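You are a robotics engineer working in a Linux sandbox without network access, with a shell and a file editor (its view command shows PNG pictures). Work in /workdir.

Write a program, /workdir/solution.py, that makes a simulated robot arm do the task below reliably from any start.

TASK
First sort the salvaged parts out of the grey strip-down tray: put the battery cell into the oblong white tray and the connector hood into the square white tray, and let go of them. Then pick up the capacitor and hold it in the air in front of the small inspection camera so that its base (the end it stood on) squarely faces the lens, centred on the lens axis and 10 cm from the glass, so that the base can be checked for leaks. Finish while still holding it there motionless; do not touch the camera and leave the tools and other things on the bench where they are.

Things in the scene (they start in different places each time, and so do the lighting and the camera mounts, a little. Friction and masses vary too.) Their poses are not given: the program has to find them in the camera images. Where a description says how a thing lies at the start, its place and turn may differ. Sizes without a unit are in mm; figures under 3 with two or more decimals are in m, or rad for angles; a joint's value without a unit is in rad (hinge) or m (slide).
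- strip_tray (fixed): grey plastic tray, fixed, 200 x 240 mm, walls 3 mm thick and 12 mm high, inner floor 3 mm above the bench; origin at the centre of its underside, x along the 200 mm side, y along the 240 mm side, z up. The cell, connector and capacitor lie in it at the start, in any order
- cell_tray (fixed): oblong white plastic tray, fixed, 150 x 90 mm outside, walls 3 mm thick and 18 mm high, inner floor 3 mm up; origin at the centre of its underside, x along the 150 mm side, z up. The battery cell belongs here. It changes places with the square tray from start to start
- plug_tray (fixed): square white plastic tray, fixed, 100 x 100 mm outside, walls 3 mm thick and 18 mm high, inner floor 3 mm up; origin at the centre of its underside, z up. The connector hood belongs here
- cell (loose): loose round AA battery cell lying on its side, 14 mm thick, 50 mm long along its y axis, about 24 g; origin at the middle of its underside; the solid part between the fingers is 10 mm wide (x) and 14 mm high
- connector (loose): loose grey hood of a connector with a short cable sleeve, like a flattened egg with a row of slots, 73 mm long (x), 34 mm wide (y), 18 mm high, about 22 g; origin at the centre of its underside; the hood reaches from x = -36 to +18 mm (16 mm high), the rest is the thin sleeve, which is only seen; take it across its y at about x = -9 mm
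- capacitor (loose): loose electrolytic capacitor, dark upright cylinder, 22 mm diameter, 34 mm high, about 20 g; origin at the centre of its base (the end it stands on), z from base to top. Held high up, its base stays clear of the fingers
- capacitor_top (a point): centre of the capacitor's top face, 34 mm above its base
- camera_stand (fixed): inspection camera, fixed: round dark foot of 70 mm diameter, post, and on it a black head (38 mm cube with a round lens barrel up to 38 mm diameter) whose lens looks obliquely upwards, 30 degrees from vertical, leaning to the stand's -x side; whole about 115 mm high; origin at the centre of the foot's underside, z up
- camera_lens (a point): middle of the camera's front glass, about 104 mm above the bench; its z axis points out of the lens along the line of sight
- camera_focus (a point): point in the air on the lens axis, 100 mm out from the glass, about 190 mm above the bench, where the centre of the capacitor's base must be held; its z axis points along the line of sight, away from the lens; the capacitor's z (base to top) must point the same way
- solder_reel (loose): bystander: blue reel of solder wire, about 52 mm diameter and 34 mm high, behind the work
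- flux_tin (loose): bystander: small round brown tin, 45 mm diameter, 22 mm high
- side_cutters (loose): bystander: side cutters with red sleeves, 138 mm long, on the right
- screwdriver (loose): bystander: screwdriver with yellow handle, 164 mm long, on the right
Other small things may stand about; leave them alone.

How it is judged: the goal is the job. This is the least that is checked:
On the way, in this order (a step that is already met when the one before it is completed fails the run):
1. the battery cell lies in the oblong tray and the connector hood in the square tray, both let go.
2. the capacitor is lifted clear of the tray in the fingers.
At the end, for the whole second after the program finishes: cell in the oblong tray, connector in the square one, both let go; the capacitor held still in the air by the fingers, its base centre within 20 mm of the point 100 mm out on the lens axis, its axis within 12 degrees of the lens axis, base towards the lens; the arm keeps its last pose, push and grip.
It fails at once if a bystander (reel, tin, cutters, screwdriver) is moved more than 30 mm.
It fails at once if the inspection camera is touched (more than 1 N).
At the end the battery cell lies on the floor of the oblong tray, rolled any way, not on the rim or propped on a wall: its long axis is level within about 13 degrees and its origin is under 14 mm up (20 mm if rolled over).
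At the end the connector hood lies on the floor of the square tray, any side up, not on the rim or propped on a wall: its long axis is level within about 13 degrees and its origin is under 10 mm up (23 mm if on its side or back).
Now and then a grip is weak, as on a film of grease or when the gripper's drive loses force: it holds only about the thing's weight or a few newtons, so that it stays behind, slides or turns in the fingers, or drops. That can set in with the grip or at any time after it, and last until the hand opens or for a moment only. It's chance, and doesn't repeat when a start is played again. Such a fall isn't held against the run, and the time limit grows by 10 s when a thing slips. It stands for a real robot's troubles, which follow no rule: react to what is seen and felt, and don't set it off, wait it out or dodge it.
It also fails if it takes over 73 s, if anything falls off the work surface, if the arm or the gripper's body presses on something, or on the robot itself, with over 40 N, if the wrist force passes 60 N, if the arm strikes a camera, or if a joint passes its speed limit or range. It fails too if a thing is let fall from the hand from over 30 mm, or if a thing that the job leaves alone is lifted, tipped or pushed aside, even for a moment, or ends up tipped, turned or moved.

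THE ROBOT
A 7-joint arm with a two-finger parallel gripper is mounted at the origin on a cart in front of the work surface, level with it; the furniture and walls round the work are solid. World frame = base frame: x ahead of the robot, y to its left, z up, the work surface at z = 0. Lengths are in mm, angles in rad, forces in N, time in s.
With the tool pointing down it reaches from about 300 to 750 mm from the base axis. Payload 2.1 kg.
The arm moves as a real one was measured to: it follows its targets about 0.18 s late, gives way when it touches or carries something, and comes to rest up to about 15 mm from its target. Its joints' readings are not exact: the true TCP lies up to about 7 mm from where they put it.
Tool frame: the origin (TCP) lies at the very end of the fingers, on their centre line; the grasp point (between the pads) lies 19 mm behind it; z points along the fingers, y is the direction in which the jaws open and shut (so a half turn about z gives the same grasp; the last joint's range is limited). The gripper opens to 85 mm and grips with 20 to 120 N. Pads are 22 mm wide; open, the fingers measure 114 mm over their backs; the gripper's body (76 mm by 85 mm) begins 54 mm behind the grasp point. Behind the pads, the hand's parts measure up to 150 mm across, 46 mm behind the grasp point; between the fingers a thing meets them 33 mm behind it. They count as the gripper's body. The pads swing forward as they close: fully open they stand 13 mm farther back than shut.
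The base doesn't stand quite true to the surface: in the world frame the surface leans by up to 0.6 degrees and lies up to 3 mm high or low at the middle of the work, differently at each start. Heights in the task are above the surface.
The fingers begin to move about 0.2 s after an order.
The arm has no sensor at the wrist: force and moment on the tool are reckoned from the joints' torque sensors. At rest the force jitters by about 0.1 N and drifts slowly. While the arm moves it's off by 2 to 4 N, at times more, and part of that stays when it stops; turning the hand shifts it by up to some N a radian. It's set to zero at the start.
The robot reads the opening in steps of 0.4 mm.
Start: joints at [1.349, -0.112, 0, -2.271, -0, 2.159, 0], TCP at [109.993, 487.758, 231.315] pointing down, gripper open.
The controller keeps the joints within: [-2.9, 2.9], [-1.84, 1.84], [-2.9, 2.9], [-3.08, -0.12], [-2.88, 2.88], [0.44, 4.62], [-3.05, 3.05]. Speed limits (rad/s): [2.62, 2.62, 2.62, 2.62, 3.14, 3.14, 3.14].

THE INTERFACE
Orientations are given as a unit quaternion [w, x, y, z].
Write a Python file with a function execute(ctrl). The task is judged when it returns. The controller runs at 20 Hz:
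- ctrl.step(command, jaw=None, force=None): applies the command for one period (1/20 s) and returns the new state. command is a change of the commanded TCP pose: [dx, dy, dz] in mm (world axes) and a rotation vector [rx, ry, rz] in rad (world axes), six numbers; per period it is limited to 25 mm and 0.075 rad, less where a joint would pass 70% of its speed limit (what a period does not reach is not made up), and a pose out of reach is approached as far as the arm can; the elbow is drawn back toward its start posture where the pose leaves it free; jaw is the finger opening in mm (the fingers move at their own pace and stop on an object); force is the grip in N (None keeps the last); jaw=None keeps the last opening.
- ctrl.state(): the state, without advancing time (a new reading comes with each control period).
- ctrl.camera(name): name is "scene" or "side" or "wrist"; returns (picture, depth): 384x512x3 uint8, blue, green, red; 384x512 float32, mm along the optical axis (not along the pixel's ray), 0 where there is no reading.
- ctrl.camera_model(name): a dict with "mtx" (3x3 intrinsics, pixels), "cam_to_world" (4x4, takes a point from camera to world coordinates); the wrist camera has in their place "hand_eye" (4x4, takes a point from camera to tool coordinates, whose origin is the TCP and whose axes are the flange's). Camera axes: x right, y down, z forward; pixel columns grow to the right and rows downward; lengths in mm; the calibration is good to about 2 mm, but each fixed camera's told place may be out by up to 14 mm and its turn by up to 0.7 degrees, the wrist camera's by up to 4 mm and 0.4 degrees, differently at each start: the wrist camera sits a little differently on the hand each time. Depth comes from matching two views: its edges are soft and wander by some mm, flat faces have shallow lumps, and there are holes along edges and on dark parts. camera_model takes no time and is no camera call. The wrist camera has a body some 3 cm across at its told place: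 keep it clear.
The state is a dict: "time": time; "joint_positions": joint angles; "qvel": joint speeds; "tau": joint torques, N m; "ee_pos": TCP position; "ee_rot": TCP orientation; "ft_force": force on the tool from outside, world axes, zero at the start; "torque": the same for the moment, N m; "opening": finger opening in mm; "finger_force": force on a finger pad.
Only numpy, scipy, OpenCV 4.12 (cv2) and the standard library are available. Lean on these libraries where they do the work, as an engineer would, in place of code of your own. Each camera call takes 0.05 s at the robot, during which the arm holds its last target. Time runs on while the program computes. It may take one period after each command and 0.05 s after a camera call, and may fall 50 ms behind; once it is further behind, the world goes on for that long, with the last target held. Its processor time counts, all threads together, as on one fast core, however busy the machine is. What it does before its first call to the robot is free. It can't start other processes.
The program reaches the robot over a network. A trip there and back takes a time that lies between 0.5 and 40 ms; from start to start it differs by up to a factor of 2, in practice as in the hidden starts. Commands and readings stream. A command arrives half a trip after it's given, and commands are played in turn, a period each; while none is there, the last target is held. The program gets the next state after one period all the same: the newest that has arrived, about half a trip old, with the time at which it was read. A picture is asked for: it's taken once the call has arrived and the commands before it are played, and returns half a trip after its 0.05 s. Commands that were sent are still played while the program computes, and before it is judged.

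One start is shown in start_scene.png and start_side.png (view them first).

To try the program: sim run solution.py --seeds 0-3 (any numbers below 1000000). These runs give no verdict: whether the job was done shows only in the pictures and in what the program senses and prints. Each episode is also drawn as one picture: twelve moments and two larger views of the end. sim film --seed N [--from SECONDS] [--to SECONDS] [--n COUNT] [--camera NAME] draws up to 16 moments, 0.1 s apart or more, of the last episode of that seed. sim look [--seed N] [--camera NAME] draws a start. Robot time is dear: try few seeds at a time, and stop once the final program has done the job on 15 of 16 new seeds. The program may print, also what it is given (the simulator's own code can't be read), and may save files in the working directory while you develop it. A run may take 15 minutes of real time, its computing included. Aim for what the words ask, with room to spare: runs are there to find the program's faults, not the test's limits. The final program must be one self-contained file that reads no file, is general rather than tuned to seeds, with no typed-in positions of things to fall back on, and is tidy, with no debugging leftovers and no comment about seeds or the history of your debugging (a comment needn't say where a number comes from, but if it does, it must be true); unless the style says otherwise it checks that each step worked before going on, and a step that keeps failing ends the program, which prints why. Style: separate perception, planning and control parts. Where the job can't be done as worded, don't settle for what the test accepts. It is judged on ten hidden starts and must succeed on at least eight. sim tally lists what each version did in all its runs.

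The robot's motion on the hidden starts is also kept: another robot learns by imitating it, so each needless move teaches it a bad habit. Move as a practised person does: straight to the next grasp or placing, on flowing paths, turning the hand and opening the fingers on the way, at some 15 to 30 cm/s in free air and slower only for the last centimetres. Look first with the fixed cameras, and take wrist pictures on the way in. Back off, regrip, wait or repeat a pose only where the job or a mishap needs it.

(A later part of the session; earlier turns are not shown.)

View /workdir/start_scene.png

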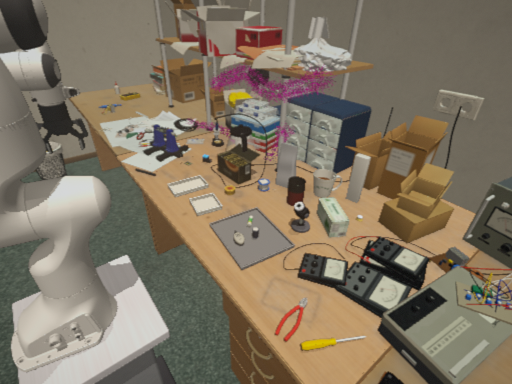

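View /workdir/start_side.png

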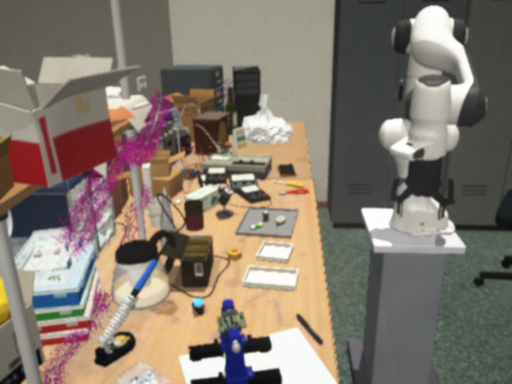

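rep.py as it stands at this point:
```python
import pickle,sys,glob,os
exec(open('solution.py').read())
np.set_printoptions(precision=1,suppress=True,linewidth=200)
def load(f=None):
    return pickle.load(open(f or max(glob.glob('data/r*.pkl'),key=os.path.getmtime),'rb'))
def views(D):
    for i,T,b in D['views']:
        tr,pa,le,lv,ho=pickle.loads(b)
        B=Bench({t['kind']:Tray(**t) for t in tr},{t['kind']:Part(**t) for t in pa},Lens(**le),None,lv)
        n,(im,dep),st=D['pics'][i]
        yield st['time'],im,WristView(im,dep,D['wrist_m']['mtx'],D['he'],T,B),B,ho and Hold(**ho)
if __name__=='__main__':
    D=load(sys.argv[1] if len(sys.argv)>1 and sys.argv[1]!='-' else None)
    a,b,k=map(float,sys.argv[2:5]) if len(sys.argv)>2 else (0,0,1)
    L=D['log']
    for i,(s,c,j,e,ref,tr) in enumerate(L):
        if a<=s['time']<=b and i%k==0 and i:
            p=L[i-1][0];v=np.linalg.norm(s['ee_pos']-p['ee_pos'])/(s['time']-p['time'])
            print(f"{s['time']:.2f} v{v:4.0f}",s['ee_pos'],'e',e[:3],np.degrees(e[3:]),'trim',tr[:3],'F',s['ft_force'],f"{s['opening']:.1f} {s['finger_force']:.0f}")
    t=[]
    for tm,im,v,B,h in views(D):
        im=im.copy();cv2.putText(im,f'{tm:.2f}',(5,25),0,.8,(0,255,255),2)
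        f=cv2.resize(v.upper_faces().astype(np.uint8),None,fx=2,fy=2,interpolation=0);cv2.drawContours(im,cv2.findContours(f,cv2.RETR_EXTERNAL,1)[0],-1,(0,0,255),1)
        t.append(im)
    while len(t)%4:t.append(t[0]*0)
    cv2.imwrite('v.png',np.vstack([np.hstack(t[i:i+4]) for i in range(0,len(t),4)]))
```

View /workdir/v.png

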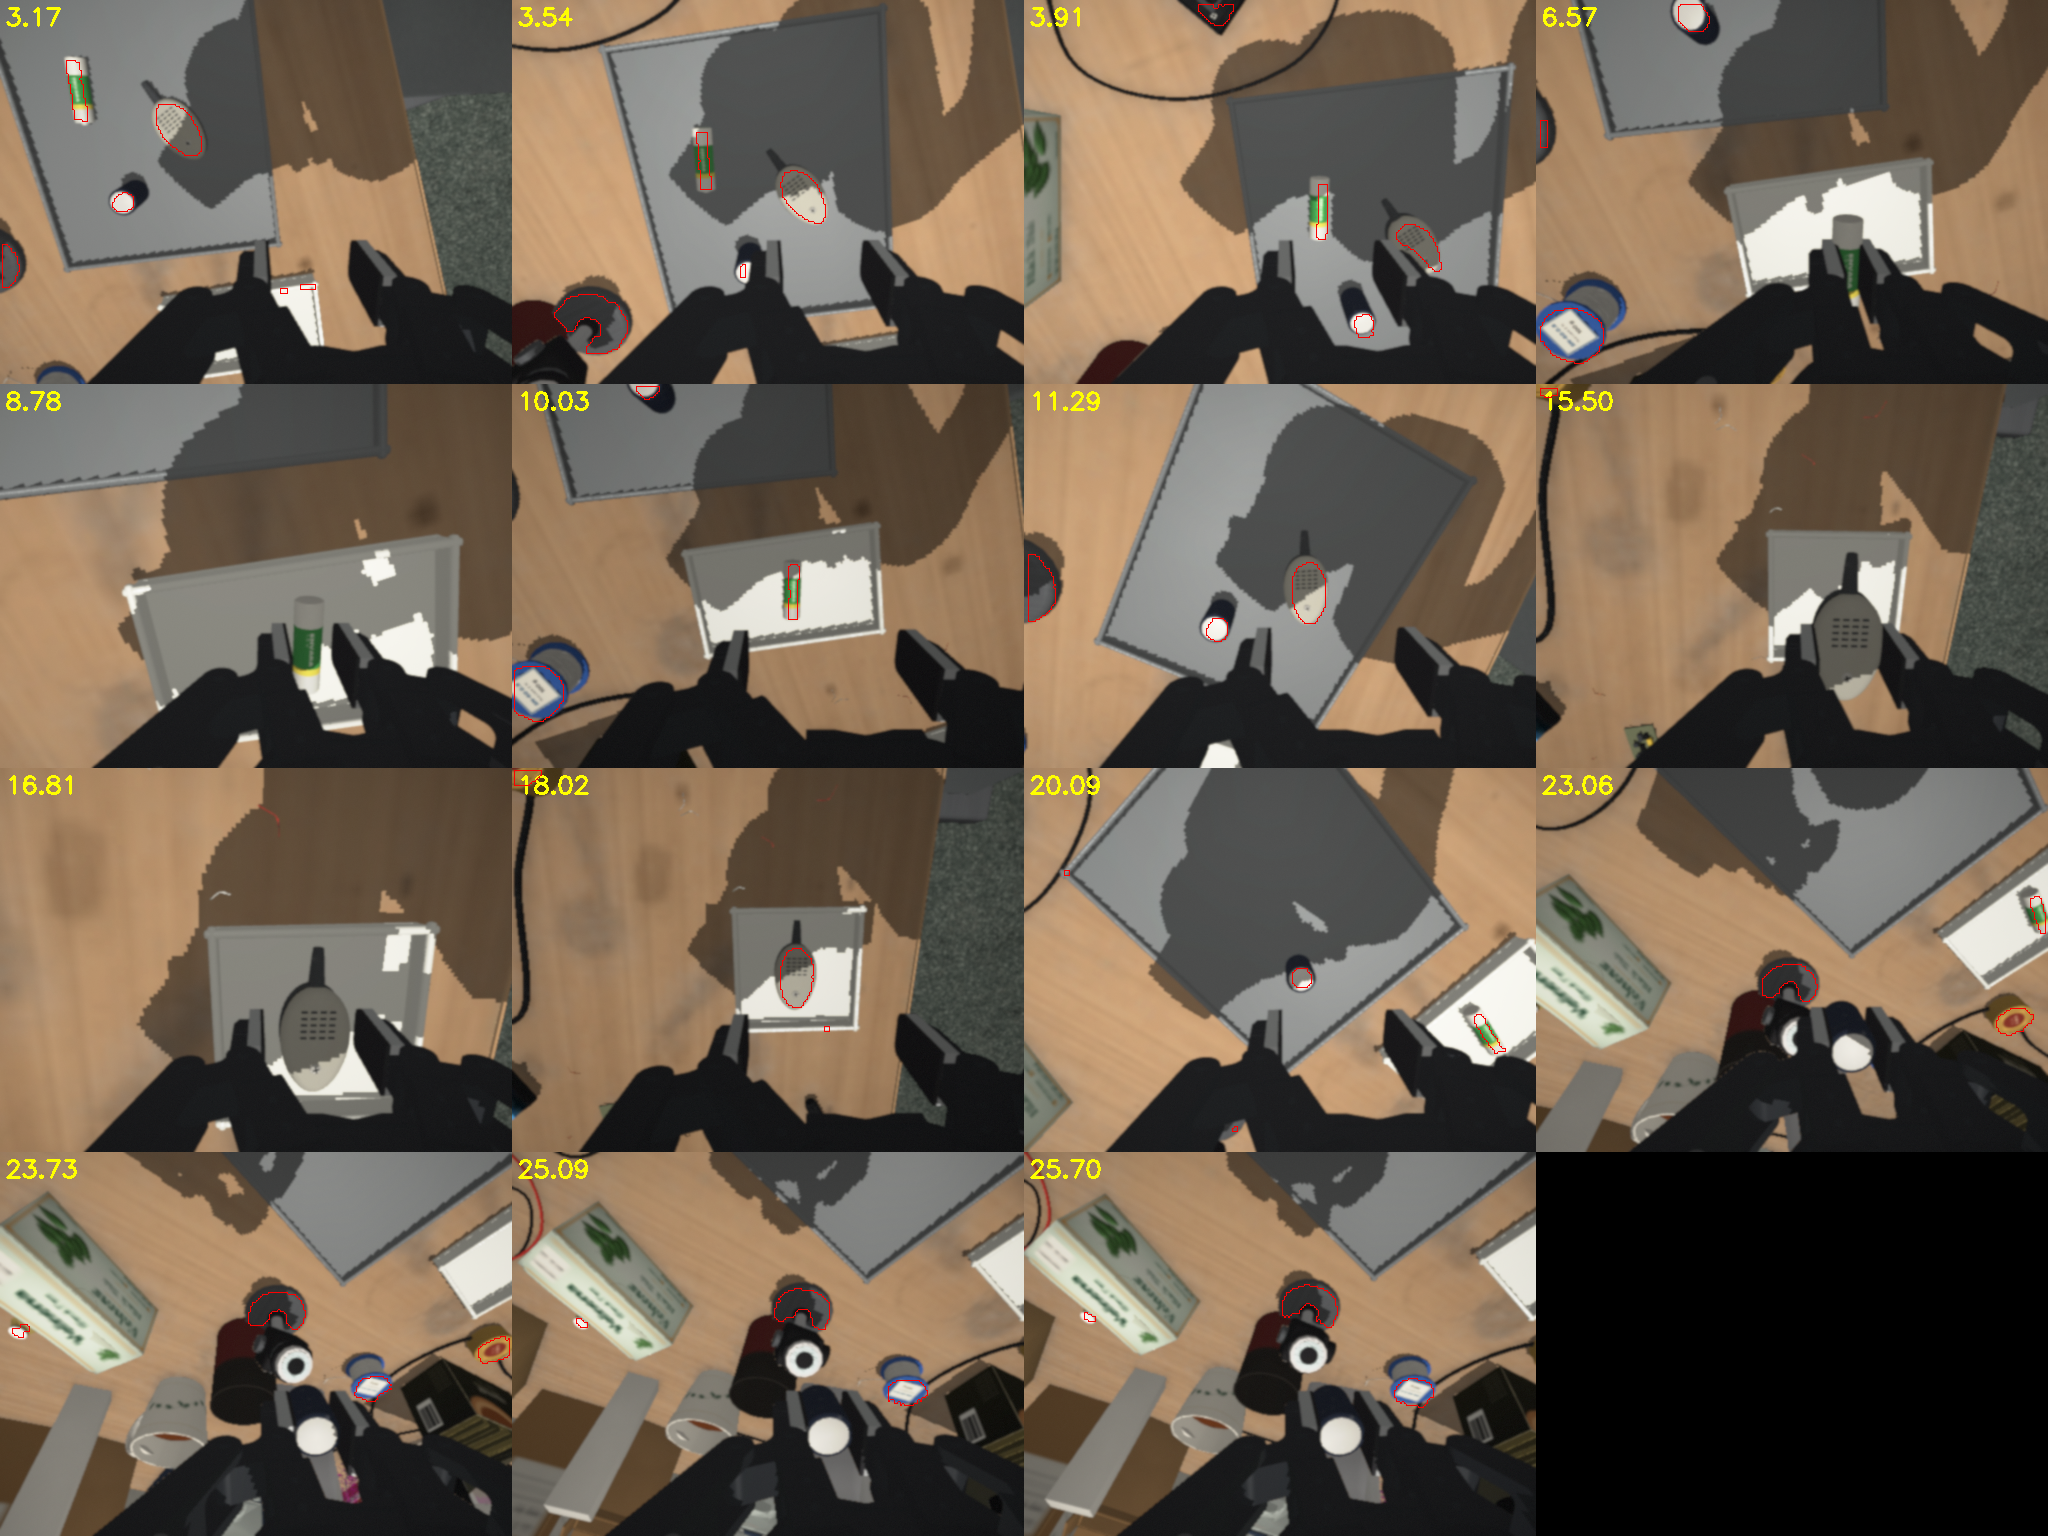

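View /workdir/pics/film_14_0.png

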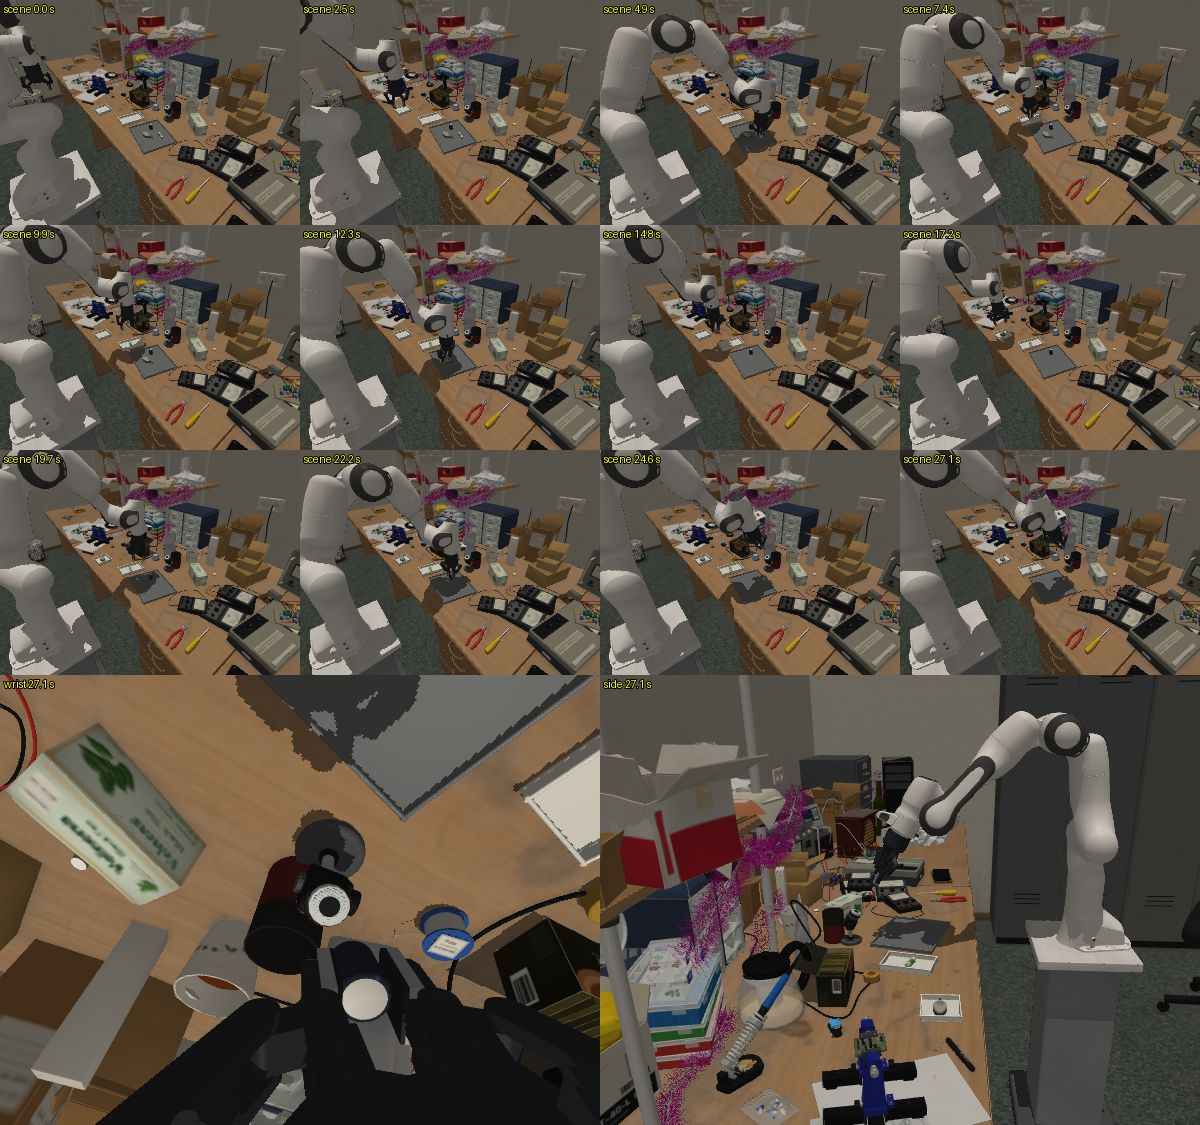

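```bash
cd /workdir; cat > ident.py <<'E'
from rep import *
from scipy.interpolate import CubicSpline
np.set_printoptions(precision=3,suppress=True,linewidth=200)
def series(D):
    L=D['log'];s0=D['pics'][0][2];u=measured_place(s0);u=(u[0]+[0,0,1.1],u[1]);U=[]
    for s,c,*_ in L: u=twisted(u,c);U.append(u)
    return [l[0] for l in L],U
def data():
    d,log,pics=pickle.load(open('data/m0.pkl','rb'))
    S=[];U=[]
    for s,p,q in log:
        if not S or s['time']>S[-1]['time']: S.append(s);U.append((p,Rotation.from_quat(q,scalar_first=True)))
    return [(S,U)]+[series(load(f)) for f in sorted(glob.glob('data/r*.pkl'))[:3]]
if __name__=='__main__':
  for delay in (0,.025,.05,.075,.1,.125):
    X=[];Y=[]
    for S,U in data():
        t=np.array([s['time'] for s in S]);qd=np.array([s['qvel'] for s in S]);qdd=np.gradient(qd,t,axis=0)
        up=np.array([u[0] for u in U])
        for i in range(5,len(S)-2):
            if t[i+1]-t[i-4]>.27 or abs(S[i]['ft_force'][2])>5: continue
            J=jacobian(S[i]['joint_positions'],S[i]['ee_pos'])
            v=J[:3]@qd[i];a=J[:3]@qdd[i]
            if np.linalg.norm(v)<40: continue
            ud=np.array([np.interp(t[i]-delay,t,up[:,k]) for k in range(3)])
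            r=heading(bearing(S[i]['ee_pos']));B=np.array([[r[0],r[1],0],[-r[1],r[0],0],[0,0,1]])
            X.append(np.r_[B@v,B@a,np.tanh(qd[i]/.02)[[1,3,5]],np.tanh((B@v)[1]/10),1]);Y.append(B@(ud-S[i]['ee_pos']))
    X=np.array(X);Y=np.array(Y);c=np.linalg.lstsq(X,Y,rcond=None)[0]
    print(delay,len(X),(X@c-Y).std(0));print(c.T*np.r_[[1]*3,[10]*3,[1]*5])
E
python3 ident.py
```

```text
0 395 [3.103 4.238 4.239]
[[ 0.194  0.006 -0.024  0.159  0.012  0.     3.188  3.521  0.587 -0.575 -0.253]
 [-0.042  0.172  0.015 -0.005  0.169  0.009  1.637  0.774 -0.33  -0.065 -1.078]
 [ 0.008  0.006  0.145 -0.008 -0.001  0.189 -4.56  -0.948 -2.381 -0.163  3.938]]
0.025 395 [2.467 3.299 3.356]
[[ 0.173  0.005 -0.023  0.127  0.009 -0.     2.659  4.23   0.913 -0.465 -0.163]
 [-0.035  0.149  0.011 -0.007  0.148  0.007  1.099  0.728 -0.082  0.113 -1.189]
 [ 0.003  0.005  0.134 -0.015  0.001  0.167 -4.446 -0.252 -1.734 -0.071  3.951]]
0.05 395 [2.057 2.594 2.638]
[[ 0.152  0.004 -0.023  0.095  0.005 -0.001  2.13   4.939  1.24  -0.355 -0.074]
 [-0.028  0.125  0.006 -0.009  0.126  0.006  0.561  0.682  0.167  0.29  -1.299]
 [-0.002  0.004  0.123 -0.021  0.002  0.145 -4.331  0.445 -1.086  0.021  3.964]]
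0.075 395 [1.771 2.168 2.126]
[[ 0.13   0.003 -0.022  0.057  0.003  0.001  1.999  5.121  1.294 -0.312  0.047]
 [-0.023  0.102  0.004 -0.009  0.104  0.005  0.256  0.608  0.36   0.455 -1.389]
 [-0.006  0.003  0.11  -0.031  0.002  0.124 -3.965  0.775 -0.637  0.078  4.018]]
0.1 395 [1.73  2.094 1.872]
[[ 0.108  0.003 -0.02   0.019  0.001  0.004  1.862  5.304  1.344 -0.27   0.164]
 [-0.017  0.078  0.001 -0.01   0.083  0.003 -0.033  0.535  0.553  0.635 -1.451]
 [-0.011  0.002  0.097 -0.042  0.002  0.103 -3.569  1.106 -0.191  0.131  4.083]]
0.125 395 [1.738 2.184 1.878]
[[ 0.085  0.002 -0.02  -0.007 -0.001  0.004  1.969  4.995  0.981 -0.41   0.219]
 [-0.014  0.054  0.001 -0.008  0.065  0.001 -0.15   0.417  0.638  0.803 -1.529]
 [-0.015  0.002  0.081 -0.047  0.002  0.083 -3.045  1.102 -0.053  0.095  4.142]]
```

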